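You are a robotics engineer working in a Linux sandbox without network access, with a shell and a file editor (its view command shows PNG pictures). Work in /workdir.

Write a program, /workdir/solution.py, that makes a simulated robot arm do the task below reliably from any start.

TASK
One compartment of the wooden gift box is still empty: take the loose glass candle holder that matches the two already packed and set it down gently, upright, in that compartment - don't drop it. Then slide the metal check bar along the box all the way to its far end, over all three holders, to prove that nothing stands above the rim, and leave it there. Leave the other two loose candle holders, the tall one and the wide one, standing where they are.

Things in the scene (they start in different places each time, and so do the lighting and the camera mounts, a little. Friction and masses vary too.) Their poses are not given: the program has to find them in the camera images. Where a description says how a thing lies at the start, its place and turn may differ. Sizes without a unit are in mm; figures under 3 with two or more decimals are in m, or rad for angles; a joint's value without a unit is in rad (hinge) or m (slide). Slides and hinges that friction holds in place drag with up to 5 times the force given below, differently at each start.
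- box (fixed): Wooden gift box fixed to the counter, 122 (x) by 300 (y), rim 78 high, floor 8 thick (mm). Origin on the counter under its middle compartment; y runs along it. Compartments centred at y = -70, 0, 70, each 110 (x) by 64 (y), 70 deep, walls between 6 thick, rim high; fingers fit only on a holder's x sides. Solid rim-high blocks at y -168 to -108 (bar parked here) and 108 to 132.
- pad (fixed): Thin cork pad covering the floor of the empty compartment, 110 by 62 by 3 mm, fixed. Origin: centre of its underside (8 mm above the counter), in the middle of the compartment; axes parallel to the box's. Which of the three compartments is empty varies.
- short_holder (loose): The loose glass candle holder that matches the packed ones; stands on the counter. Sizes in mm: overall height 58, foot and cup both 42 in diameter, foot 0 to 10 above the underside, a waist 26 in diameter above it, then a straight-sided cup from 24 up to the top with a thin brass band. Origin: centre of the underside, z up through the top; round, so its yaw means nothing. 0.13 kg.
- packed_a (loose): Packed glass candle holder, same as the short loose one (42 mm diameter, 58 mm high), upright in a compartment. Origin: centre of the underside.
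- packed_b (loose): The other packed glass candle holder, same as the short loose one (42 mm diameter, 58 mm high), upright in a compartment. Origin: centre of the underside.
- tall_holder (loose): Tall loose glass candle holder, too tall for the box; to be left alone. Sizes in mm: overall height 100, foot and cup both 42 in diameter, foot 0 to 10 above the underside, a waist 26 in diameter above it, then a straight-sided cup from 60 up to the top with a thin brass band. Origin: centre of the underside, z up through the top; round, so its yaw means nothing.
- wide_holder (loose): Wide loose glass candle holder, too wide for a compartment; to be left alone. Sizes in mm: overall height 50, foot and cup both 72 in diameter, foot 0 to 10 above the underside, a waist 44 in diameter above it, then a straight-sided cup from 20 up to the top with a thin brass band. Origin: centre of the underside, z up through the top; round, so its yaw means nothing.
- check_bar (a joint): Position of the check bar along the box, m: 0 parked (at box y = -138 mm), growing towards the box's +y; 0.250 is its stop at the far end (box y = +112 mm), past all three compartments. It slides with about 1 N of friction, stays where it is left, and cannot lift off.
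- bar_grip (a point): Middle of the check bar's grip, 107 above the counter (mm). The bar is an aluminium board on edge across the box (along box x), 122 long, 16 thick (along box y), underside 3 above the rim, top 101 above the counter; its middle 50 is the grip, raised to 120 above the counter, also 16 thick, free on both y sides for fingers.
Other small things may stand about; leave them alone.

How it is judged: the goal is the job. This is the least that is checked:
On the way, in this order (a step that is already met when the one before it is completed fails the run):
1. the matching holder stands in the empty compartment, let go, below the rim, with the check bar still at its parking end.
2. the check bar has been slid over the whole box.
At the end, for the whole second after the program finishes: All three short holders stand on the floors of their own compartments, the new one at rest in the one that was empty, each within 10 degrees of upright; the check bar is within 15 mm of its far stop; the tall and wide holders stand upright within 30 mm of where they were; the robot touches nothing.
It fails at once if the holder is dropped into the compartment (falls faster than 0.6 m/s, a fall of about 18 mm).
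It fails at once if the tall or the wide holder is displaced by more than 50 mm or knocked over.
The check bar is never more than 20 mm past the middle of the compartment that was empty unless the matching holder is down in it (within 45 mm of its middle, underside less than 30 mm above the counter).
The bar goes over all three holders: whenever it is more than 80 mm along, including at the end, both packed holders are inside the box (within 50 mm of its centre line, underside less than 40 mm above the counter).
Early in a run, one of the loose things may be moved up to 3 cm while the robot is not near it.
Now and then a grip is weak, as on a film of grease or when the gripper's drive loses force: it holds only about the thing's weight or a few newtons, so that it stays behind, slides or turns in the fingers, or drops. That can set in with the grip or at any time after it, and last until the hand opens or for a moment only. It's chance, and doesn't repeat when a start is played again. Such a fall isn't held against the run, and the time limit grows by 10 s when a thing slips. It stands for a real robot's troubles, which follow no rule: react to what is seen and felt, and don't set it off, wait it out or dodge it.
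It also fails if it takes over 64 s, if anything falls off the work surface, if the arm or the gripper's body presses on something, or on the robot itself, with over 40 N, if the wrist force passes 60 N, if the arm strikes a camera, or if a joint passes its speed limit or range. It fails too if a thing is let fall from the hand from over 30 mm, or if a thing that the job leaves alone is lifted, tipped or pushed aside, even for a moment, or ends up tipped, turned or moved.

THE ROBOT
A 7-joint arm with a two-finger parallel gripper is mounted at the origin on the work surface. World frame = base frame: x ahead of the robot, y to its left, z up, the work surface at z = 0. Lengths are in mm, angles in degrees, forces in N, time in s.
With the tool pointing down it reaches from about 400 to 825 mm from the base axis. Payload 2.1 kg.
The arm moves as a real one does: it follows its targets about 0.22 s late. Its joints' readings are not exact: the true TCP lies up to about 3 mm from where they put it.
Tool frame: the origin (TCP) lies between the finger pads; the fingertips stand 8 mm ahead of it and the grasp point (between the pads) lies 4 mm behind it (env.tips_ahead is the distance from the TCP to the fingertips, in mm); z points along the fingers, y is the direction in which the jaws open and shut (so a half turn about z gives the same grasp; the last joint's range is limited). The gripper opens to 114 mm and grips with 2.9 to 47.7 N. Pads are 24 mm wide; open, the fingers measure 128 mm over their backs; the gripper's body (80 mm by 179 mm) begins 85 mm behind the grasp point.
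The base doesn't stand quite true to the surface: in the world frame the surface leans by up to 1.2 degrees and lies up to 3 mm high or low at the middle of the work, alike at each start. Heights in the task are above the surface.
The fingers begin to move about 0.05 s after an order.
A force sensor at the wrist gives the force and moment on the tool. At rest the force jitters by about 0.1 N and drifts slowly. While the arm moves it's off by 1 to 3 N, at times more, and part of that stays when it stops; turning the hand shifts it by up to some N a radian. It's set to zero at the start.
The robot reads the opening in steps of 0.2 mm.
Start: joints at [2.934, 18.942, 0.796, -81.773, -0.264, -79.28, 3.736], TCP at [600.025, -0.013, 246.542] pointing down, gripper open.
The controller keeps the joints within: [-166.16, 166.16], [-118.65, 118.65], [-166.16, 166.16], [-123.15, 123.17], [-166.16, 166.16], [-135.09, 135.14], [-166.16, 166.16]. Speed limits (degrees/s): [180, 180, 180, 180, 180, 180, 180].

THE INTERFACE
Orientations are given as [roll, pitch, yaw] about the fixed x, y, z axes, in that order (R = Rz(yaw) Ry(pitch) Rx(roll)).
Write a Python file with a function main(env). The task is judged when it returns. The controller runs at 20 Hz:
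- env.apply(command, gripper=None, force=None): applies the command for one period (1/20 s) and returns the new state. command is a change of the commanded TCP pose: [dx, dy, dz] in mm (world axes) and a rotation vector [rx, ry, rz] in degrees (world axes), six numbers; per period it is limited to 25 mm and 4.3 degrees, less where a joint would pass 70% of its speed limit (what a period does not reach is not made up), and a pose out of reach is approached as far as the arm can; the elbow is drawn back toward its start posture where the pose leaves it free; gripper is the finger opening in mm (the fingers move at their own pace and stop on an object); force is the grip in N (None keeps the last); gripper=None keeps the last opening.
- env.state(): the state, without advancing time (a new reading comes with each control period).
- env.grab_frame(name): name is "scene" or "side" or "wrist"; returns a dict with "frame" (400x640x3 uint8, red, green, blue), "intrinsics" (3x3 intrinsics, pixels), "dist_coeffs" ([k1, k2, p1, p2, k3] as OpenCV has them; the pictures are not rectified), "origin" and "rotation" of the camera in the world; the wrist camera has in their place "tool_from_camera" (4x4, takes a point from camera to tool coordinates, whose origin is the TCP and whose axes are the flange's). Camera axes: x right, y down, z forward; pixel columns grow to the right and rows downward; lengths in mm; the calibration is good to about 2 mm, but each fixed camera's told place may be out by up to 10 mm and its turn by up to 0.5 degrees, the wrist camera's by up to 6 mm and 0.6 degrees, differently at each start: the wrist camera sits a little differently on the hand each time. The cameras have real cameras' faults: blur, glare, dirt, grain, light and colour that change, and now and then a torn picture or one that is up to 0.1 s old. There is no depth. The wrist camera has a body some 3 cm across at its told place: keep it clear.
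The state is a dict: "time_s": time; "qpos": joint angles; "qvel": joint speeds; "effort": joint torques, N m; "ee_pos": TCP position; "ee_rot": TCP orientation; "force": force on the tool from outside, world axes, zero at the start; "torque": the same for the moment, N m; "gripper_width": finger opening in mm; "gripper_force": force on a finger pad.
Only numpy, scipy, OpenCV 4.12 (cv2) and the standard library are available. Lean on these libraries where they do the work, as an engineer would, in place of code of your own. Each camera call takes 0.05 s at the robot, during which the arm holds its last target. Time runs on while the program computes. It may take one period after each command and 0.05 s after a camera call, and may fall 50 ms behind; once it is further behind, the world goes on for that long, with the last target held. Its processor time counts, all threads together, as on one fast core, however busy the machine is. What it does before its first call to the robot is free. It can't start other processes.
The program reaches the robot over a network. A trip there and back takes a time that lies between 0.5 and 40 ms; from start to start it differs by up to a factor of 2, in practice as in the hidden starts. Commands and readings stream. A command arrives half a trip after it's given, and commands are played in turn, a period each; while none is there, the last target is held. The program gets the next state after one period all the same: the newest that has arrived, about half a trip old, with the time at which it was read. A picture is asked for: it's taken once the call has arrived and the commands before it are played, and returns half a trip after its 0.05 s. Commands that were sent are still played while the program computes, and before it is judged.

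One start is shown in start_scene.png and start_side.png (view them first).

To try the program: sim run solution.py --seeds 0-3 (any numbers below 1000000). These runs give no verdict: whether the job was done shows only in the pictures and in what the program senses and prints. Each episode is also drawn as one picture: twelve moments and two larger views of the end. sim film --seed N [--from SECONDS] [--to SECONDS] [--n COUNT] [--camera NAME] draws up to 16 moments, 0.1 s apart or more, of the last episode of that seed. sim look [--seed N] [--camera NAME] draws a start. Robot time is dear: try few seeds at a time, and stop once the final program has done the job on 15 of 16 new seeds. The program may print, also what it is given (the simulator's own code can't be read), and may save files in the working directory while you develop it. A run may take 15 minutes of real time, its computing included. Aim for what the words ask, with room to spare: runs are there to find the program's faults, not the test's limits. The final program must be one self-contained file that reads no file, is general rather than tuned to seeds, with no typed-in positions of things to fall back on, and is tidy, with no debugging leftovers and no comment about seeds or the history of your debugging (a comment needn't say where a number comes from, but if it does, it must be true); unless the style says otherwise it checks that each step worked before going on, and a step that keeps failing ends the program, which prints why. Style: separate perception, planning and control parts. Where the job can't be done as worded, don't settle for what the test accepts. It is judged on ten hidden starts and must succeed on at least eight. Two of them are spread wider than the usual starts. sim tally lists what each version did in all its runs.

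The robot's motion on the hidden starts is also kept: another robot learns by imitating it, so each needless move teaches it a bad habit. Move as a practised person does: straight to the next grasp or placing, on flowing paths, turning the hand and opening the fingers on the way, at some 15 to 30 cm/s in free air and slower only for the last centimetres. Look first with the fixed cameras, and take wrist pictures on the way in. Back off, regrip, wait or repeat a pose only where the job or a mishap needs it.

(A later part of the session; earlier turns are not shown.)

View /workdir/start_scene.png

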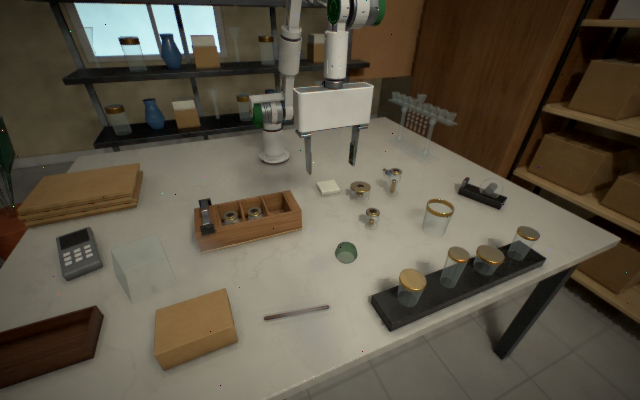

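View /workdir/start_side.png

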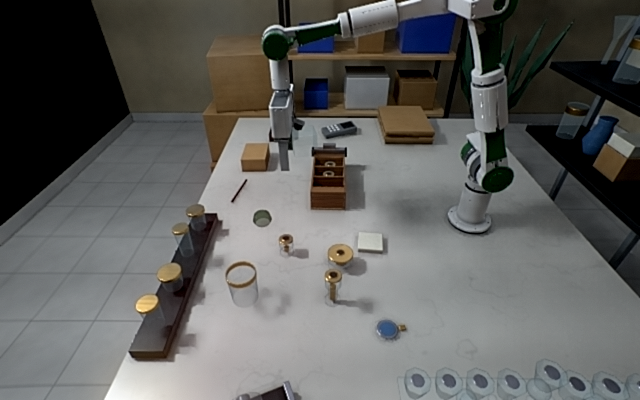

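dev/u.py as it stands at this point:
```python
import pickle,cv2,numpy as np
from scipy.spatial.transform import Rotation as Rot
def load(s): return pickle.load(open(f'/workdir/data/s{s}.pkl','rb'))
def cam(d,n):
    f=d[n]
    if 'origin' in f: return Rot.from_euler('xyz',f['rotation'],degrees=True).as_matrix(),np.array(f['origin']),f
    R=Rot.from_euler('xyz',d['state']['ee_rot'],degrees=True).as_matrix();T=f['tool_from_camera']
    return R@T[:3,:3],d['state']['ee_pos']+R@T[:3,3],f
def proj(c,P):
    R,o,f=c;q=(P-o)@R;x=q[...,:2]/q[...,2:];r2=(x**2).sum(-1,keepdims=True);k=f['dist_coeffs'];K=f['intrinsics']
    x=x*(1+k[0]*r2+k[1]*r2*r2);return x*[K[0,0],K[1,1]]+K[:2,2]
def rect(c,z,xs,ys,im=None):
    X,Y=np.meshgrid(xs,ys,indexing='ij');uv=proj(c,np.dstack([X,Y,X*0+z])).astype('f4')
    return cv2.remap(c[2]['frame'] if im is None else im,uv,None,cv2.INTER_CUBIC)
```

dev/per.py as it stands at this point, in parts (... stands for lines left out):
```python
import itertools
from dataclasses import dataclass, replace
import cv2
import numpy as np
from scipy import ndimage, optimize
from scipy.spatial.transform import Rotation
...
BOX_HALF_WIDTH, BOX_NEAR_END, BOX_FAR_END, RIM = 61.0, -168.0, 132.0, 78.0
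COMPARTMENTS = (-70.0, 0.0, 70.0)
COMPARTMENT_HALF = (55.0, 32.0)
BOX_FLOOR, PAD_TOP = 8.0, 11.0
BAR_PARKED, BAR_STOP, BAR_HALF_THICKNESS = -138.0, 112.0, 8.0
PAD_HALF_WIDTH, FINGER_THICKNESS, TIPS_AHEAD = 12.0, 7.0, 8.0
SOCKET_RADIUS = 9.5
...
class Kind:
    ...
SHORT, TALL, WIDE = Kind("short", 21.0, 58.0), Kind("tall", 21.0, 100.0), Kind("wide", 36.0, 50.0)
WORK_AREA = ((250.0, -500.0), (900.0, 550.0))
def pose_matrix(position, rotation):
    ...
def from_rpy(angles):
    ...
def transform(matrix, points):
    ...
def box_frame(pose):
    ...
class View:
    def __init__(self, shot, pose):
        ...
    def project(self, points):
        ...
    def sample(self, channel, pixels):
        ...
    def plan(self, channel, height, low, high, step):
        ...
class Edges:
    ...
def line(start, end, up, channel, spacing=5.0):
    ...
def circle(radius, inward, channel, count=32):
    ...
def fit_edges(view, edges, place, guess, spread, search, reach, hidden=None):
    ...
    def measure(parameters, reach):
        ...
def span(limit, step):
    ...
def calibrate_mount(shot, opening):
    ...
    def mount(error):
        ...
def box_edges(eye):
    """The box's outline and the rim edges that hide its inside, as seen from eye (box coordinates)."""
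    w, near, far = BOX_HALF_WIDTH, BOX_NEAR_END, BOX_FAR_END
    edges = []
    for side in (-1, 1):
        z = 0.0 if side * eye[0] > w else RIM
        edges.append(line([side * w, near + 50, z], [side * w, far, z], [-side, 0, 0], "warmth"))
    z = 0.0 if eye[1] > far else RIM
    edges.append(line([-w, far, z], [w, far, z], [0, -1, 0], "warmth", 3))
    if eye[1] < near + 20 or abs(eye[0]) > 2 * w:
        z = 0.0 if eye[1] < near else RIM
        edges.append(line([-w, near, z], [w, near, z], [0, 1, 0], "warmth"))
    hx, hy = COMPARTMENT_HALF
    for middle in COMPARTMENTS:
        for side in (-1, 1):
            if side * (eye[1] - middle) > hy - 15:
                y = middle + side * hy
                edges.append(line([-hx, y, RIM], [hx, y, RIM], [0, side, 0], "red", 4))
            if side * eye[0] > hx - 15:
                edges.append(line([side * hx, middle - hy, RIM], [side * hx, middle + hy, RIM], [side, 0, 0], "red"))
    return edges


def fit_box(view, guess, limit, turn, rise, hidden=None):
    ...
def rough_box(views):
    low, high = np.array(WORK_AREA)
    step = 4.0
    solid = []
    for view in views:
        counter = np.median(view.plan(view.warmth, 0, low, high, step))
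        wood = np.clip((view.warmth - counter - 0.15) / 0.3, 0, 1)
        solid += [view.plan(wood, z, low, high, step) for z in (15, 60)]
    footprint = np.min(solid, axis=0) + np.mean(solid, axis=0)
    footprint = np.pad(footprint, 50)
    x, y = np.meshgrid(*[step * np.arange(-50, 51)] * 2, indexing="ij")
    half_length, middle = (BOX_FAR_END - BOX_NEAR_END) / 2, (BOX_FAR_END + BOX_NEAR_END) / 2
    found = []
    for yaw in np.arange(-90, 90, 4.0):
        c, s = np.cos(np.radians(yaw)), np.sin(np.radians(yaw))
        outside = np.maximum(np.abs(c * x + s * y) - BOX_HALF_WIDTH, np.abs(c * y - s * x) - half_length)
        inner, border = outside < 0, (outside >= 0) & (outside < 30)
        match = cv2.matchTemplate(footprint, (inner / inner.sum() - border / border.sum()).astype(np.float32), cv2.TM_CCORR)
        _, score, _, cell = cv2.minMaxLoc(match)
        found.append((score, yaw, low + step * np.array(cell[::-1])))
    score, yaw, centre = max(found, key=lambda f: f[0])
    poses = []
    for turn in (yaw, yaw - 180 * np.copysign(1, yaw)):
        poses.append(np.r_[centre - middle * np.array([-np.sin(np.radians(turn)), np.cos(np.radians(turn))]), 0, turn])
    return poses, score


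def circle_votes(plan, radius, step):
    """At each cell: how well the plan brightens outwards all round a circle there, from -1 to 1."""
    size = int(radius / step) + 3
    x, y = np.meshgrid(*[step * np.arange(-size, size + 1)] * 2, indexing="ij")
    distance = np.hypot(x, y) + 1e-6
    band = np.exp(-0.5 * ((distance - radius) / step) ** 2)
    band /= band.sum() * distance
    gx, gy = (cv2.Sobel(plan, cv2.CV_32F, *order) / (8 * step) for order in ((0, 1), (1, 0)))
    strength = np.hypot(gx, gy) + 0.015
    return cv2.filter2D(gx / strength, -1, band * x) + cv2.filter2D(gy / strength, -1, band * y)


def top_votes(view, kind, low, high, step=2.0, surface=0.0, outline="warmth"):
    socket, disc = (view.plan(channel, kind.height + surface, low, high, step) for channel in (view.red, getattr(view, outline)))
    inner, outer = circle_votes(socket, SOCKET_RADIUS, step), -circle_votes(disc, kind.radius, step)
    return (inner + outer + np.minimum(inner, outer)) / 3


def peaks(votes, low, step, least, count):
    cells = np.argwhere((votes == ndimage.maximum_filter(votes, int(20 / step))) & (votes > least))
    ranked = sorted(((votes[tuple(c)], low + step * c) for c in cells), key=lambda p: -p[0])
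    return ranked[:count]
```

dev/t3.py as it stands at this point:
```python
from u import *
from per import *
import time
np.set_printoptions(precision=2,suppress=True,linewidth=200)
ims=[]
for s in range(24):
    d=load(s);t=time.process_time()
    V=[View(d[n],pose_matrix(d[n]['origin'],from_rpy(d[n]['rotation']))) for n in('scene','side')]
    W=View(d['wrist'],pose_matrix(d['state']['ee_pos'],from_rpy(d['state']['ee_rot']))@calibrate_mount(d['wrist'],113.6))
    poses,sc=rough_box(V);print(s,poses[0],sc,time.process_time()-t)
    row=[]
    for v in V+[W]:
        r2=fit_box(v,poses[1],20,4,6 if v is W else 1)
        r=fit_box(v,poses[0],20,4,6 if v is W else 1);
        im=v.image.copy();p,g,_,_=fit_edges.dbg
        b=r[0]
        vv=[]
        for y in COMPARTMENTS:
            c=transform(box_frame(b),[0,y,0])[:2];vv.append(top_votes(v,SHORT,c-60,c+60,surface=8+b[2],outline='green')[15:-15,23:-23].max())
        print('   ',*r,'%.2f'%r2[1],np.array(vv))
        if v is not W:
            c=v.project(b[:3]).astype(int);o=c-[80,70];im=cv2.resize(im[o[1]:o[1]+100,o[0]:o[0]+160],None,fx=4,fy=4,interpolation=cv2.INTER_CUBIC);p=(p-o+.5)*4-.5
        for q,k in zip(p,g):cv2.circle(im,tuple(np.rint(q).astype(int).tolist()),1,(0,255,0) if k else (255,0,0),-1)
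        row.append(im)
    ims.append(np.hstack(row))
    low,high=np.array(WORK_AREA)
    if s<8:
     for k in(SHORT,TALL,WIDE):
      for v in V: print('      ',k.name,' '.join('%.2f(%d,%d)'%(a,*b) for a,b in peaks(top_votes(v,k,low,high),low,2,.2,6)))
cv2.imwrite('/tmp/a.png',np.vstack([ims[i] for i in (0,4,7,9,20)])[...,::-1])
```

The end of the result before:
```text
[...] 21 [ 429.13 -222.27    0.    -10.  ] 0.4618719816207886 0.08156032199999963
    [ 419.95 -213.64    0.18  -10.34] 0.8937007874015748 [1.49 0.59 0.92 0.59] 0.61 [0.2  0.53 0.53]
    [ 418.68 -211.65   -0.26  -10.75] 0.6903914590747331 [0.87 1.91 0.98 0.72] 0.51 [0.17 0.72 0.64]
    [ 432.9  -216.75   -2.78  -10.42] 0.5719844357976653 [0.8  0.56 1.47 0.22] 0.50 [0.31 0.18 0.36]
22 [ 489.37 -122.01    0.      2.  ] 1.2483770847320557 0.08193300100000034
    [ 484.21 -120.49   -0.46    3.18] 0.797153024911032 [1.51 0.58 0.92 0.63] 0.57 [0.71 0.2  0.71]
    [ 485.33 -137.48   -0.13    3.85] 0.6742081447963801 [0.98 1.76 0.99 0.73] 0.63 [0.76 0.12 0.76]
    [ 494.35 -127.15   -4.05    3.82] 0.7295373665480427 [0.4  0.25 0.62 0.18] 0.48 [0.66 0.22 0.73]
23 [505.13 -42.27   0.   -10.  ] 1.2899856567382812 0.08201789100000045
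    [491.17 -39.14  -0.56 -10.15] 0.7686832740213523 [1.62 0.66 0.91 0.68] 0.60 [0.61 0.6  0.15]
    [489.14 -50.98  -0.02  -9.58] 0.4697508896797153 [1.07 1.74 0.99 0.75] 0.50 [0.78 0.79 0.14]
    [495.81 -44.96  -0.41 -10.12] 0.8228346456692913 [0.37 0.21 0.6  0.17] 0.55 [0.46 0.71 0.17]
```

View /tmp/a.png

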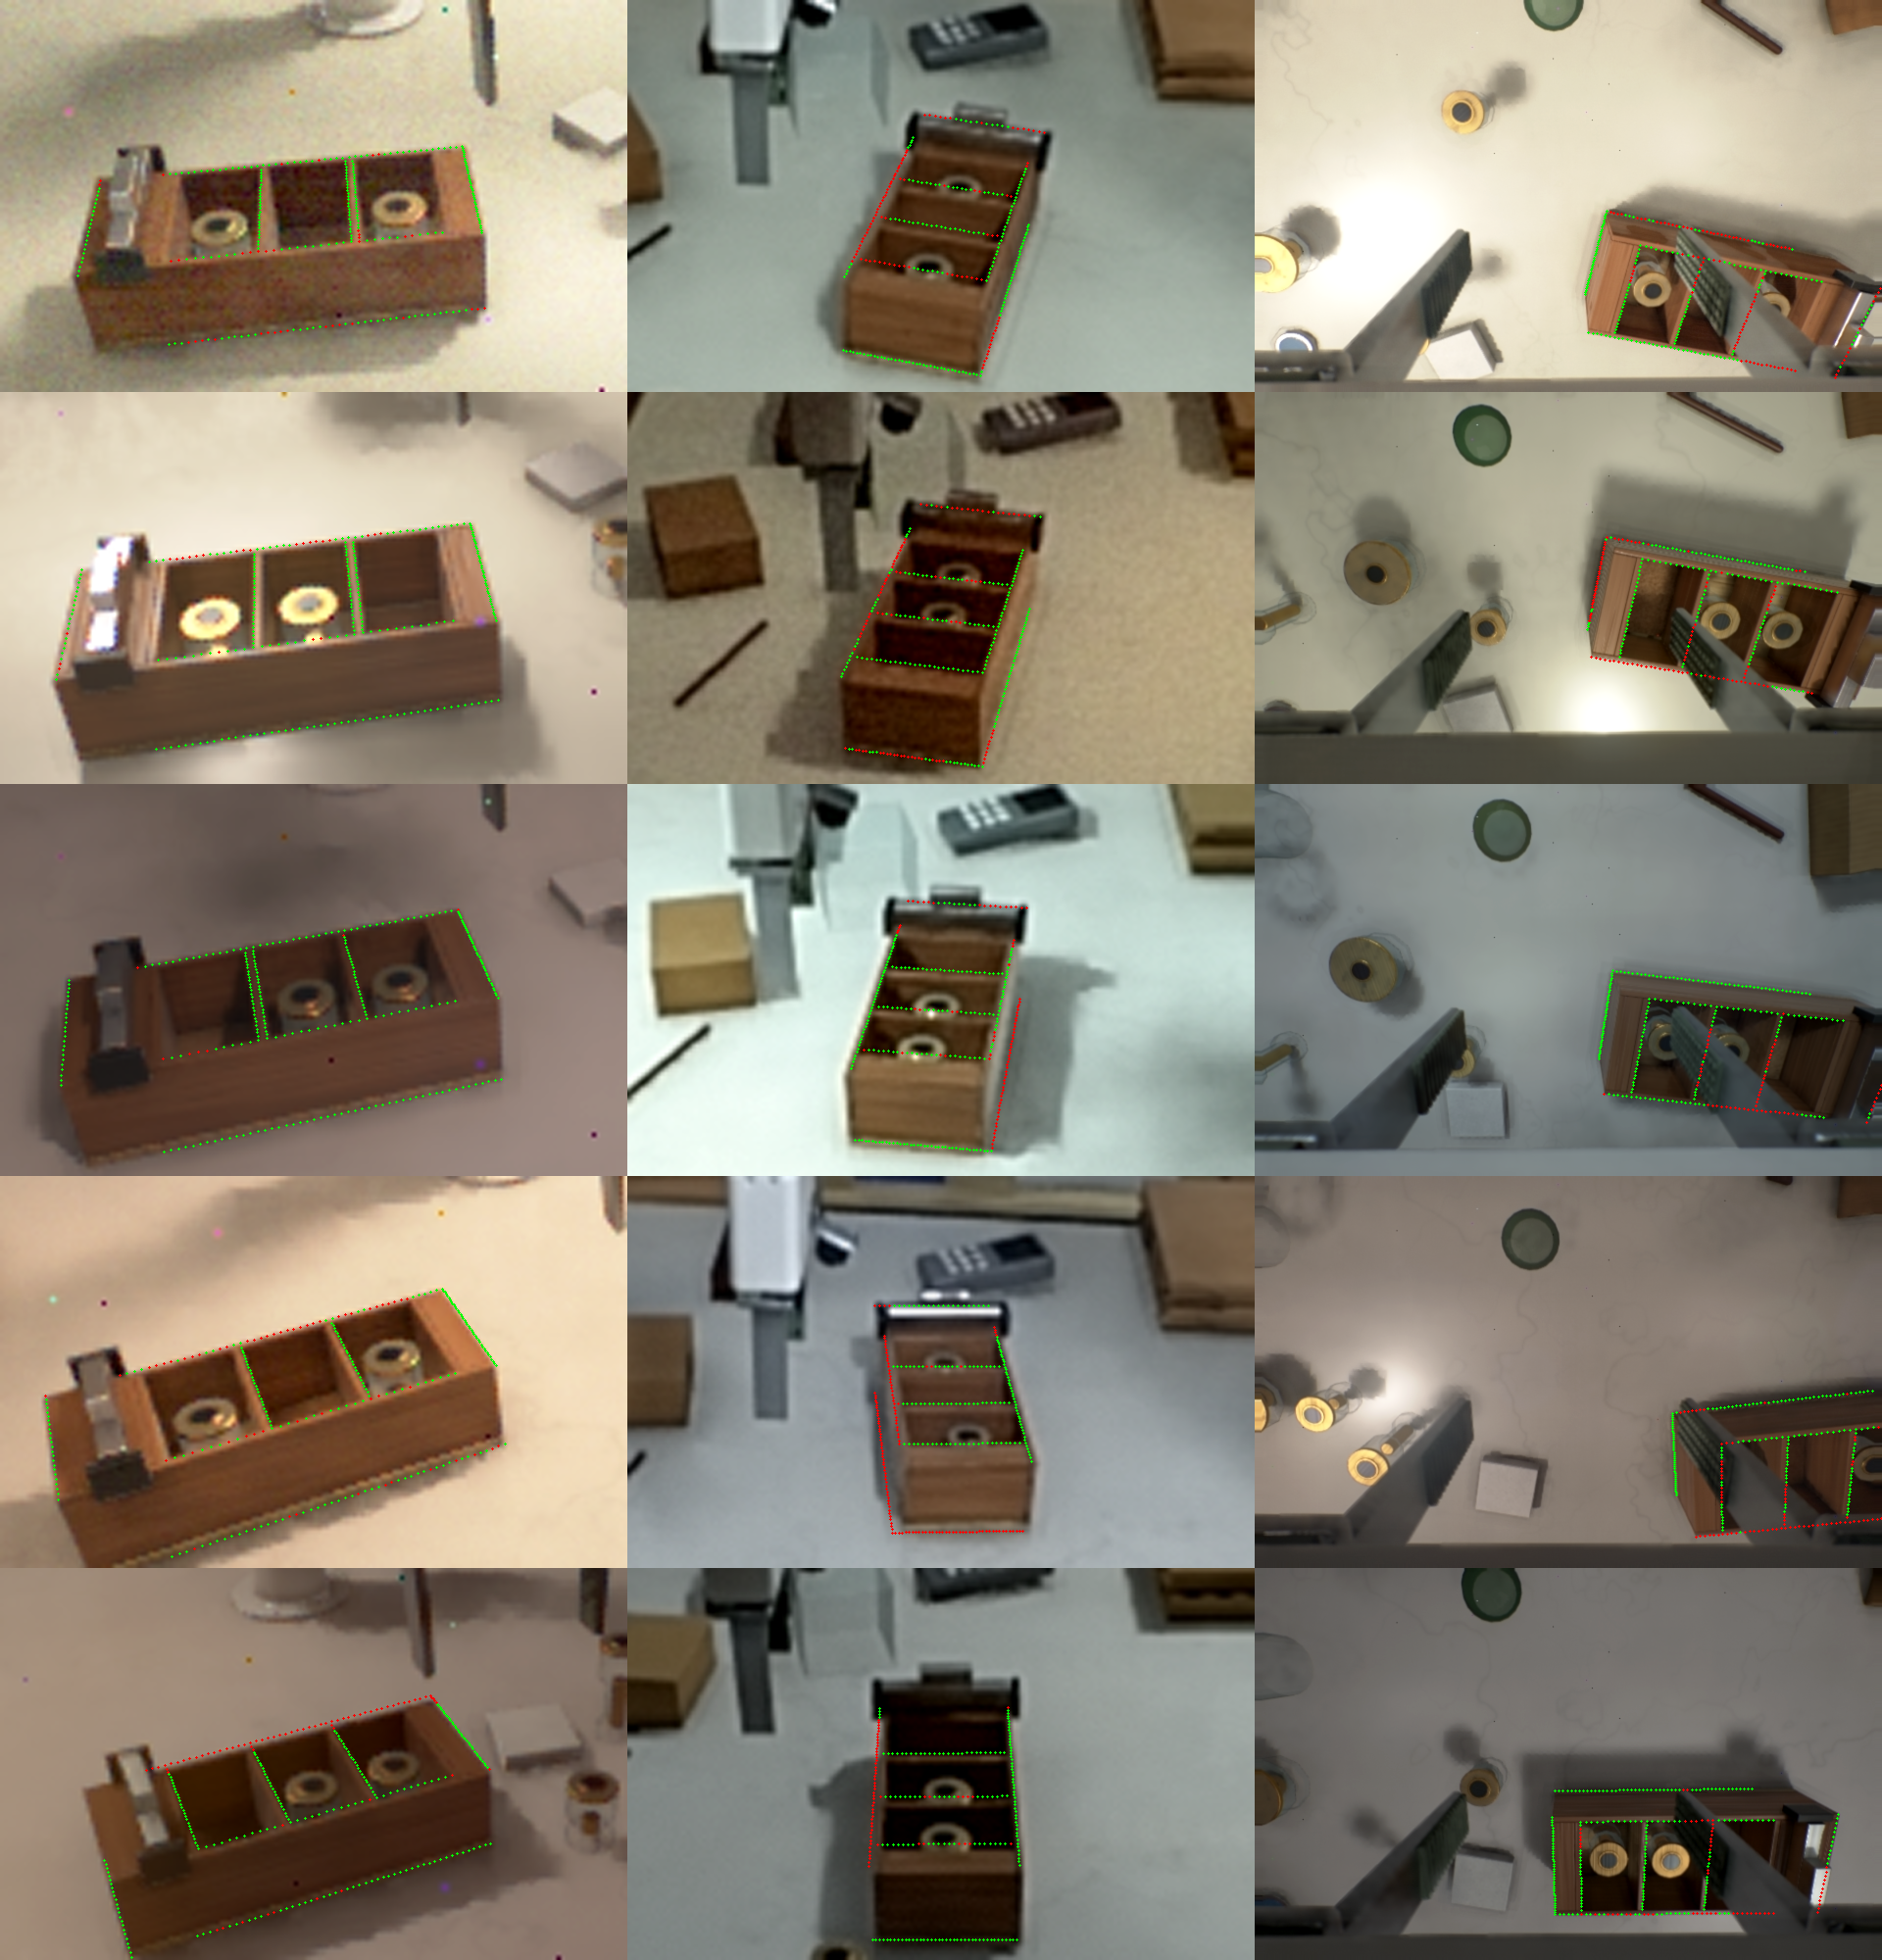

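```bash
cd /workdir/dev; python - <<'E'
s=open('per.py').read()
a=s.index('    found = []\n    for yaw in np.arange(-90');b=s.index('def circle_votes')
s=s[:a]+'''    yaws, matches = np.arange(-90, 90, 4.0), []
    for yaw in np.radians(yaws):
        c, s = np.cos(yaw), np.sin(yaw)
        outside = np.maximum(np.abs(c * x + s * y) - BOX_HALF_WIDTH, np.abs(c * y - s * x) - half_length)
        inner, border = outside < 0, (outside >= 0) & (outside < 30)
        template = (inner / inner.sum() - 0.7 * border / border.sum()).astype(np.float32)
        matches.append(cv2.matchTemplate(footprint, template, cv2.TM_CCORR))
    poses = []
    for score, centre in peaks(np.max(matches, axis=0), low, step, 0.3, 3, apart=120):
        row, column = np.rint((centre - low) / step).astype(int)
        yaw = yaws[np.argmax([match[row, column] for match in matches])]
        for turn in (yaw, yaw - np.copysign(180, yaw)):
            poses.append(np.r_[transform(box_frame([*centre, 0, turn]), [0, -middle, 0]), turn])
    return poses


'''+s[b:]
s=s.replace('least, count):','least, count, apart=20):').replace('int(20 / step)','int(apart / step)').replace('- 0.15) / 0.3','- 0.12) / 0.2')
s=s.replace('if eye[1] < near + 20 or abs(eye[0]) > 2 * w:','if eye[1] < near + 20 or abs(eye[0]) > abs(eye[1]):').replace('[0, 1, 0], "warmth"))','[0, 1, 0], "warmth", 3))')
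s+='''

def compartment_votes(view, box):
    votes = []
    for middle in COMPARTMENTS:
        centre = transform(box_frame(box), [0, middle, 0])[:2]
        votes.append(top_votes(view, SHORT, centre - 52, centre + 52, surface=box[2] + BOX_FLOOR, outline="green")[14:-14, 14:-14].max())
    return np.array(votes)

def in_box(box, xy, margin=0.0):
    x, y, _ = transform(np.linalg.inv(box_frame(box)), [*xy, 0])
    return abs(x) < BOX_HALF_WIDTH + margin and BOX_NEAR_END - margin < y < BOX_FAR_END + margin

def combine(views, points):
    """Least-squares meeting point of sightings; each is surer across its line of sight than along it."""
    weights = []
    for view, point in zip(views, points):
        sight = point[:2] - view.pose[:2, 3]
        weights.append(np.eye(2) - 0.8 * np.outer(sight, sight) / (sight @ sight))
    return np.linalg.solve(sum(weights), sum(w @ p[:2] for w, p in zip(weights, points)))

def find_holders(views, box):
    low, high = np.array(WORK_AREA)
    options = []
    for kind in (SHORT, TALL, WIDE):
        sightings = [peaks(top_votes(view, kind, low, high), low, 2.0, 0.25, 14) for view in views]
        pairs = []
        for (vote_a, a), (vote_b, b) in itertools.product(*sightings):
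            gap, place = np.linalg.norm(a - b), combine(views, (a, b))
            if gap < 45 and not in_box(box, place, 5):
                pixels = np.array([view.project([*p, kind.height]) for view, p in zip(views, (a, b))])
                pairs.append((vote_a + vote_b - 0.5 - (gap / 55) ** 2, place, pixels))
        options.append(sorted(pairs, key=lambda p: -p[0])[:5] + [None])
    def merit(choice):
        chosen = [pair for pair in choice if pair is not None]
        shared = sum((np.linalg.norm(p[2] - q[2], axis=1) < 4).sum() for p, q in itertools.combinations(chosen, 2))
        return sum(pair[0] for pair in chosen) - 0.4 * shared
    best = max(itertools.product(*options), key=merit)
    find_holders.dbg=[[round(float(p[0]),2) for p in o[:-1]] for o in options]
    return {kind: pair[1] for kind, pair in zip((SHORT, TALL, WIDE), best) if pair is not None}
'''
open('per.py','w').write(s)
E
cat > t3.py <<'E'
from u import *
from per import *
import time
np.set_printoptions(precision=2,suppress=True,linewidth=200)
ims=[]
for s in range(24):
    d=load(s);t=time.process_time()
    V=[View(d[n],pose_matrix(d[n]['origin'],from_rpy(d[n]['rotation']))) for n in('scene','side')]
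    out=[]
    for p in rough_box(V):
        f=[fit_box(v,p,24,4,1) for v in V];vv=sum(compartment_votes(v,x[0]) for v,x in zip(V,f))/2;o=np.sort(vv)
        out.append((f[0][1]+f[1][1]+o[1]-o[0],np.r_[combine(V,[x[0] for x in f]),0,np.mean([x[0][3] for x in f])],vv,f[0][1],f[1][1]))
    b=max(out,key=lambda o:o[0]);t1=time.process_time()-t
    H=find_holders(V,b[1])
    print(s,np.array([o[0] for o in out]),b[1],b[2],'t%.2f %.2f'%(t1,time.process_time()-t),find_holders.dbg)
    low,high=np.array(WORK_AREA);cup=[]
    best=max(((min_.max(),h,r,low+2*np.array(np.unravel_index(min_.argmax(),min_.shape))) for h in range(70,150,10) for r in (36,40,44) for min_ in [sum(ndimage.maximum_filter(circle_votes(v.plan(v.warmth,h,low,high,2),r-5,2)-circle_votes(v.plan(v.warmth,h,low,high,2),r+3,2),5) for v in V)]),key=lambda x:x[0])
    print('     cup',best[1:],'d %.0f'%np.linalg.norm(best[3]-H[SHORT]),H[SHORT],np.array([np.linalg.norm(H[SHORT]-H[k]) for k in H]))
    im=V[1].image.copy()
    for k,p in H.items(): cv2.putText(im,k.name[0],tuple(V[1].project([*p,k.height]).astype(int).tolist()),0,.5,(255,0,0),1)
    ims.append(im[140:380,130:450])
cv2.imwrite('/tmp/a.png',np.vstack([np.hstack(ims[i:i+6]) for i in range(0,24,6)])[...,::-1])
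E
OMP_NUM_THREADS=1 python t3.py
```

View /tmp/a.png

```text
0 [2.   1.39 0.36 0.28] [ 448.48 -157.36    0.    -11.56] [0.72 0.24 0.73] t0.24 0.46 [[0.56], [0.57], [0.54, -0.01]]
     cup (90, 36, array([756., 384.])) d 285 [660.31 115.29] [  0.   243.75 302.67]
1 [0.43 0.3  1.98 1.42] [ 597.74 -159.82    0.     12.  ] [0.64 0.76 0.17] t0.22 0.43 [[0.64], [0.61, -0.11, -0.16, -0.27], [0.76, 0.08]]
     cup (90, 36, array([688., 328.])) d 166 [548.75 418.23] [  0.   196.3  175.65]
2 [1.87 1.44 0.33 0.39] [487.24 -25.     0.   -10.33] [0.17 0.71 0.74] t0.21 0.43 [[0.65, 0.21, 0.17, 0.13, -0.08], [0.35, -0.04, -0.06, -0.06, -0.25], [0.66, 0.14, -0.18, -0.21]]
     cup (90, 36, array([680., 342.])) d 201 [513.6  454.18] [  0.   244.88 205.29]
3 [1.94 1.34 0.49 0.45 0.43 0.31] [ 573.57 -204.07    0.      1.12] [0.1  0.69 0.64] t0.27 0.49 [[0.69, 0.34], [0.73], [0.64, 0.12]]
     cup (90, 36, array([712., 360.])) d 352 [371.09 272.53] [  0.   188.98 220.35]
4 [2.12 1.45 0.52 0.38] [ 533.04 -160.01    0.    -10.32] [0.68 0.73 0.17] t0.20 0.41 [[0.73], [0.64], [0.64]]
     cup (90, 36, array([748., 414.])) d 387 [523.07  98.98] [  0.   255.17 135.8 ]
5 [1.77 1.15 0.39 0.32] [524.4    5.55   0.    -6.18] [0.74 0.2  0.73] t0.22 0.44 [[0.74, 0.19], [0.7, 0.29], [0.73]]
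     cup (90, 36, array([760., 348.])) d 183 [664.18 191.63] [  0.   240.9  177.91]
6 [0.43 0.39 2.   1.55] [ 447.68 -199.87    0.     -3.23] [0.23 0.66 0.52] t0.21 0.43 [[0.68, 0.18], [0.7, 0.1, 0.03], [0.68]]
     cup (90, 36, array([740., 352.])) d 259 [485.13 306.89] [  0.    79.15 139.01]
7 [2.24 1.64 0.39 0.43] [ 491.47 -169.95    0.     -7.15] [0.16 0.72 0.71] t0.21 0.43 [[0.6, 0.32], [0.61, -0.01, -0.27], [0.55, -0.25]]
     cup (90, 36, array([738., 328.])) d 323 [477.88 136.79] [  0.   240.69 142.63]
8 [1.88 1.17 0.41 0.3 ] [ 537.79 -183.51    0.      7.19] [0.2  0.76 0.72] t0.22 0.44 [[0.49], [0.37, -0.03], [0.43, -0.04]]
     cup (90, 36, array([716., 278.])) d 125 [594.14 250.82] [  0.   175.69 145.92]
9 [1.61 1.08 0.3  0.33] [ 465.98 -254.43    0.      7.05] [0.63 0.22 0.62] t0.21 0.42 [[0.54, 0.36, 0.17], [0.62, -0.09, -0.17, -0.22, -0.23], [0.61, -0.06, -0.14, -0.34, -0.37]]
     cup (90, 36, array([708., 370.])) d 200 [520.82 298.33] [ 0.   88.13 98.35]
10 [2.12 1.46 0.42 0.31] [638.35 -60.34   0.    -8.46] [0.19 0.77 0.66] t0.21 0.42 [[0.66, 0.19], [0.69], [0.78, 0.08]]
     cup (90, 36, array([686., 354.])) d 317 [372.26 311.21] [  0.   254.02 151.94]
11 [2.06 1.55 0.49 0.53] [ 582.26 -113.27    0.    -11.51] [0.76 0.78 0.17] t0.21 0.43 [[0.6], [0.67, -0.2], [0.61, -0.39]]
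     cup (90, 36, array([706., 292.])) d 267 [516.6  104.37] [  0.   227.83 113.13]
12 [1.98 1.31 0.45 0.39] [618.24 -91.35   0.    -7.86] [0.71 0.75 0.09] t0.24 0.46 [[0.48], [0.46], [0.41, 0.22]]
     cup (80, 36, array([734., 354.])) d 378 [420.31 143.84] [  0.   261.88 200.87]
13 [1.95 1.27 0.41 0.35] [ 565.83 -106.38    0.     -5.72] [0.77 0.25 0.76] t0.21 0.43 [[0.78, 0.35], [0.7, 0.06, 0.03, -0.01, -0.19], [0.69, -0.0]]
     cup (90, 36, array([680., 344.])) d 116 [614.5  248.04] [  0.   225.79 163.83]
14 [1.96 1.49 0.61 0.41] [577.65 -18.19   0.     9.46] [0.24 0.75 0.74] t0.21 0.42 [[0.49, 0.4], [0.6, 0.58], [0.68, 0.34]]
     cup (90, 36, array([712., 382.])) d 200 [537.98 282.51] [  0.   101.95 100.06]
15 [0.32 0.2  1.05 1.63] [516.83  -4.63   0.   167.97] [0.72 0.18 0.69] t0.21 0.41 [[0.4, 0.18, -0.21], [0.26, -0.26], [0.52, 0.12]]
     cup (90, 36, array([706., 330.])) d 171 [602.06 194.42] [  0.   141.84 184.41]
16 [2.09 1.34 0.26 0.24] [613.64 -90.44   0.    -3.85] [0.72 0.76 0.15] t0.23 0.45 [[0.65], [], [0.53, -0.06]]
     cup (90, 36, array([744., 324.])) d 191 [560.32 376.04] [  0.   202.86]
17 [2.11 1.43 0.44 0.39] [ 516.05 -144.76    0.     -4.08] [0.74 0.75 0.18] t0.21 0.43 [[0.63, -0.19], [0.7, 0.22], [0.6, -0.18]]
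     cup (90, 36, array([716., 412.])) d 216 [640.92 208.98] [  0.   212.73 229.08]
18 [0.32 0.22 2.14 1.39] [ 479.96 -135.6     0.    -10.63] [0.75 0.72 0.17] t0.21 0.43 [[0.55], [0.47, 0.09], [0.63, -0.02]]
     cup (80, 36, array([706., 394.])) d 221 [511.51 288.65] [ 0.   92.33 91.14]
19 [2.05 1.36 0.44 0.25] [ 418.41 -195.94    0.    -11.46] [0.65 0.7  0.11] t0.21 0.44 [[0.46], [0.31], [0.23, -0.41]]
     cup (100, 36, array([684., 360.])) d 172 [579.65 222.73] [  0.   158.76  98.86]
20 [1.99 1.34 0.48 0.46] [ 473.37 -116.04    0.      0.48] [0.23 0.76 0.73] t0.23 0.45 [[0.76, 0.33, 0.14, -0.13], [0.78], [0.78, -0.19]]
     cup (90, 36, array([682., 328.])) d 262 [555.16  98.53] [  0.   161.87 265.4 ]
21 [2.05 1.21 0.39 0.3 ] [ 419.11 -213.28    0.    -10.49] [0.18 0.63 0.58] t0.24 0.47 [[], [0.46, 0.35], [0.41, -0.1]]
Traceback (most recent call last):
  File "/workdir/dev/t3.py", line 18, in <module>
    print('     cup',best[1:],'d %.0f'%np.linalg.norm(best[3]-H[SHORT]),H[SHORT],np.array([np.linalg.norm(H[SHORT]-H[k]) for k in H]))
                                                              ~^^^^^^^
KeyError: Kind(name='short', radius=21.0, height=58.0)
```

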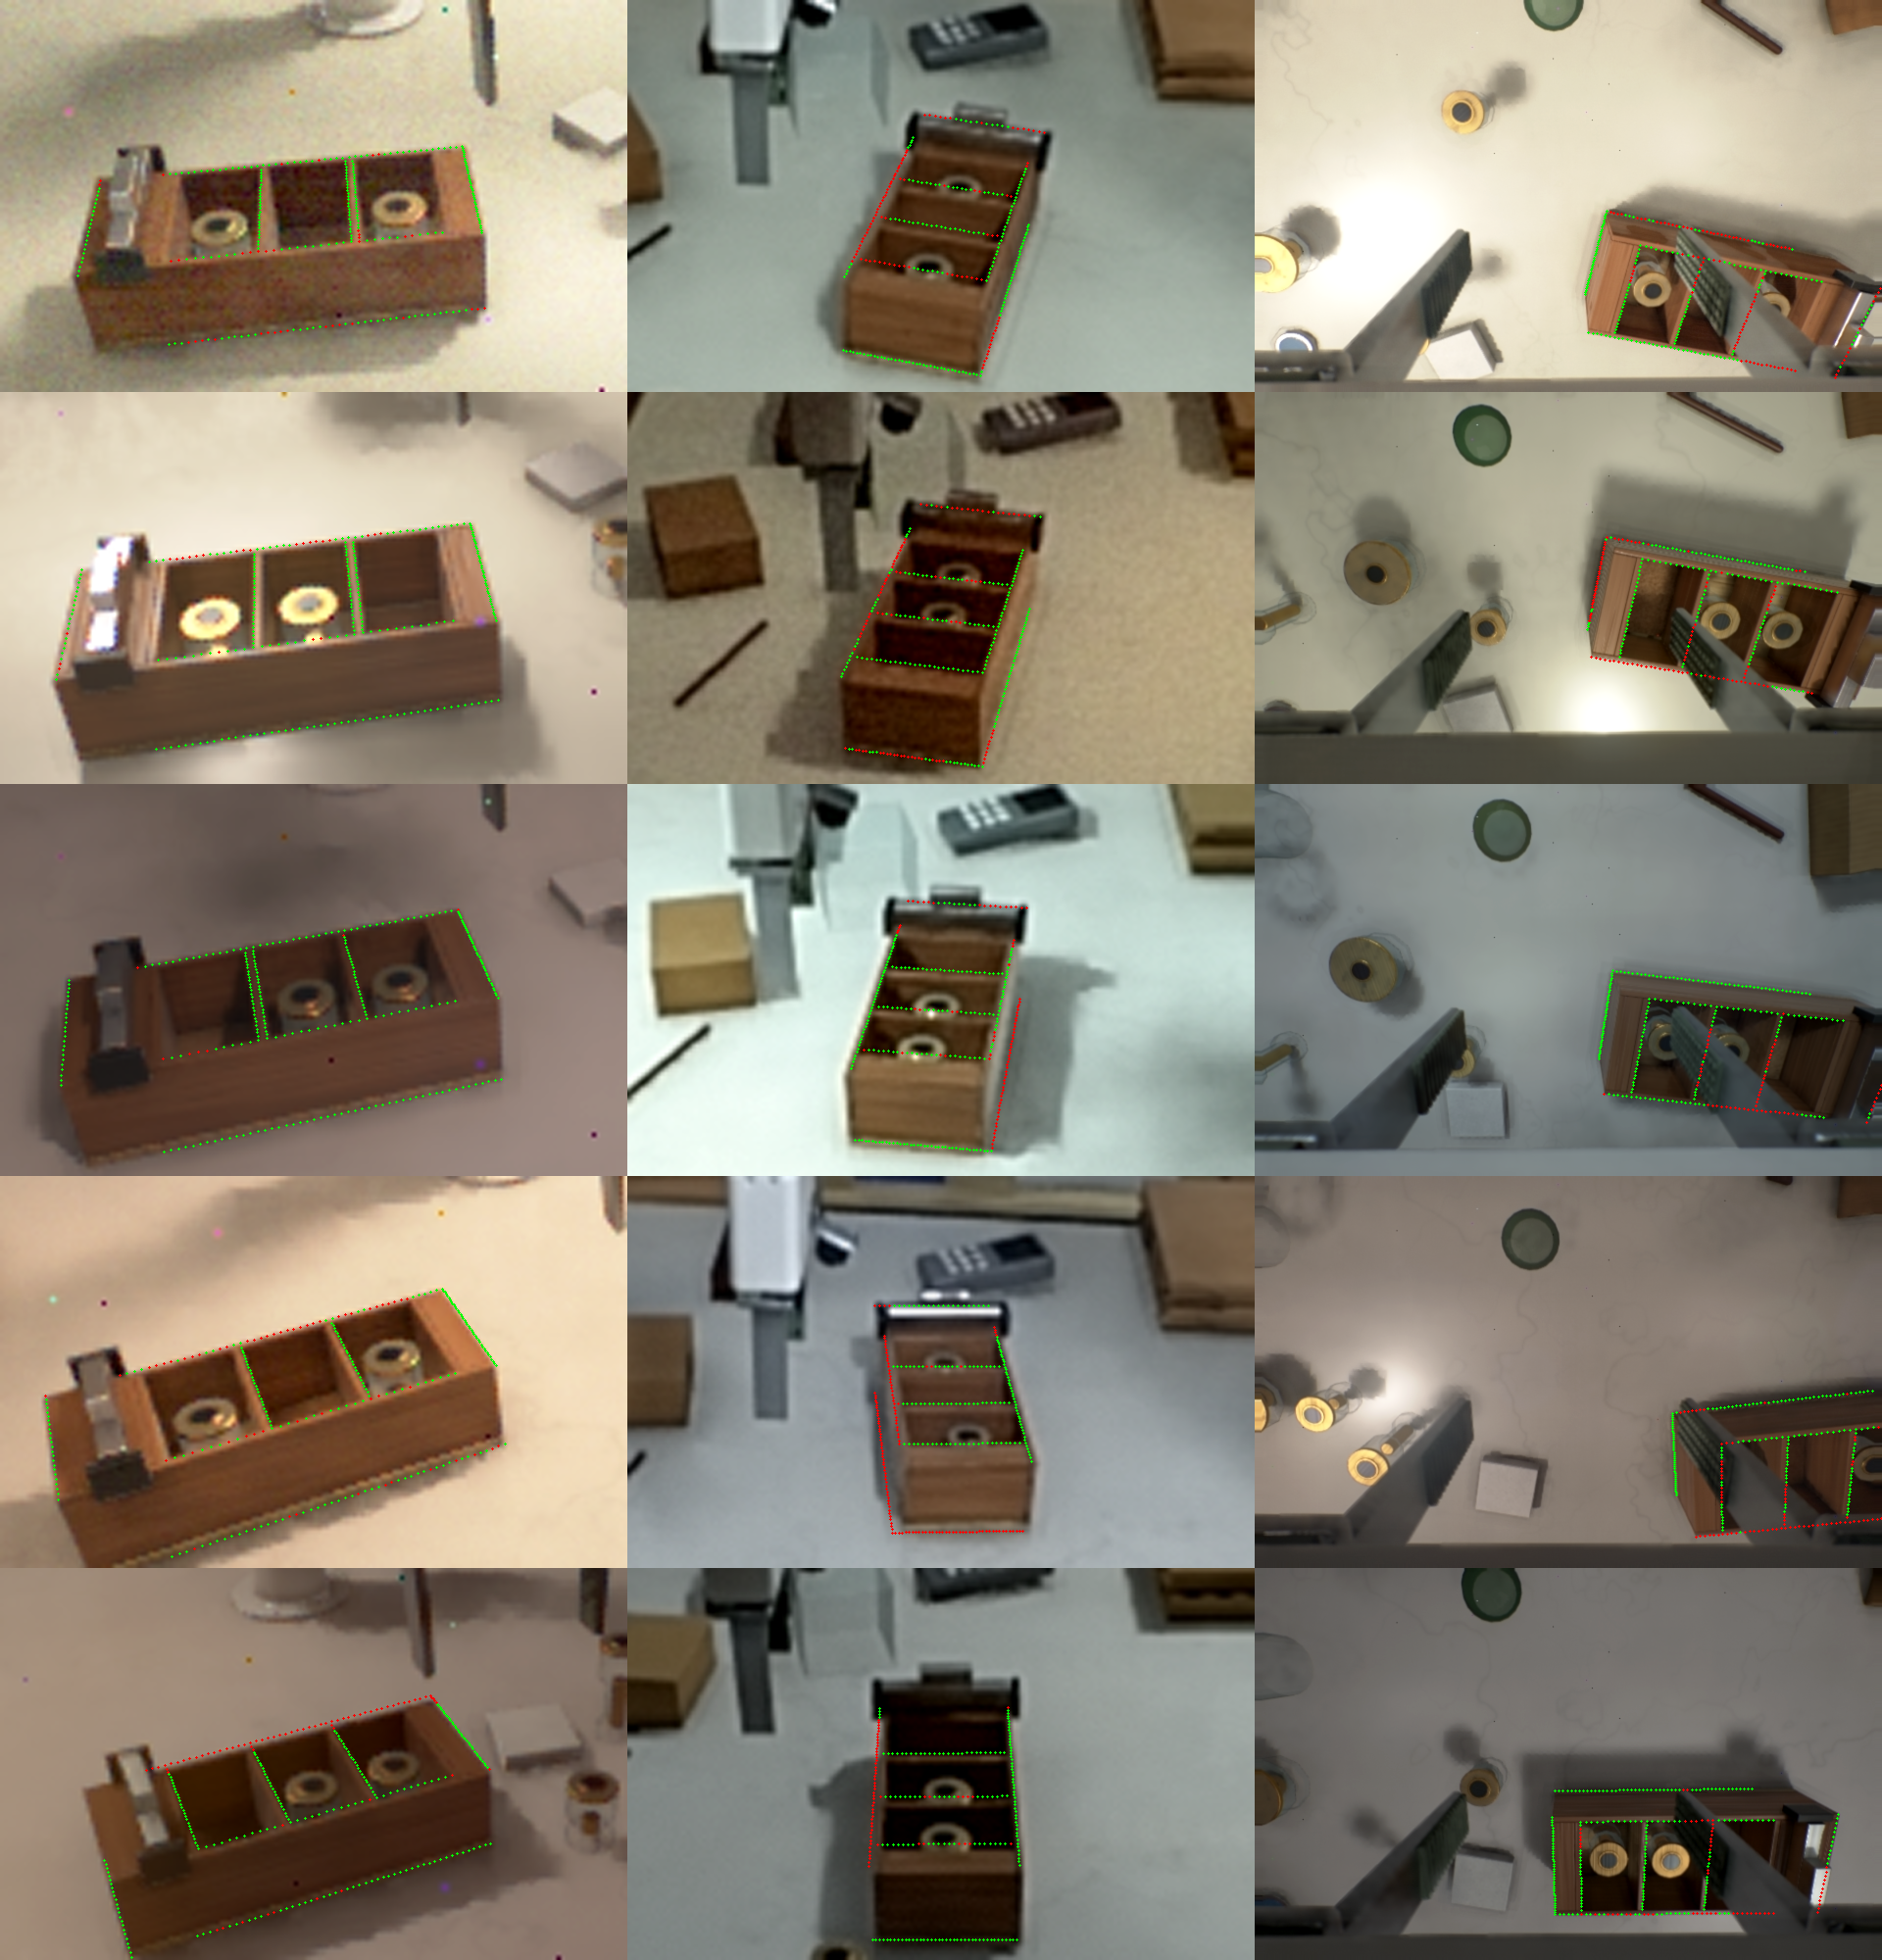

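```bash
cd /workdir/dev; cat > t4.py <<'E'
from u import *
from per import *
import sys
rows=[]
low,high=np.array([300,-300.]),np.array([800,520.])
for s in map(int,sys.argv[1:]):
    d=load(s)
    V=[View(d[n],pose_matrix(d[n]['origin'],from_rpy(d[n]['rotation']))) for n in('scene','side')]
    row=[]
    for v in V:
        im=v.plan(v.image,58,low,high,1)
        for a,p in peaks(top_votes(v,SHORT,low,high),low,2,.25,8): cv2.putText(im,'%.2f'%a,(int(p[1]-low[1])+20,int(p[0]-low[0])),0,.5,(255,0,0),1)
        row.append(im)
    rows.append(np.hstack(row))
cv2.imwrite('/tmp/a.png',np.vstack(rows)[...,::-1])
E
python t4.py 14 15 16 21
```

View /tmp/a.png

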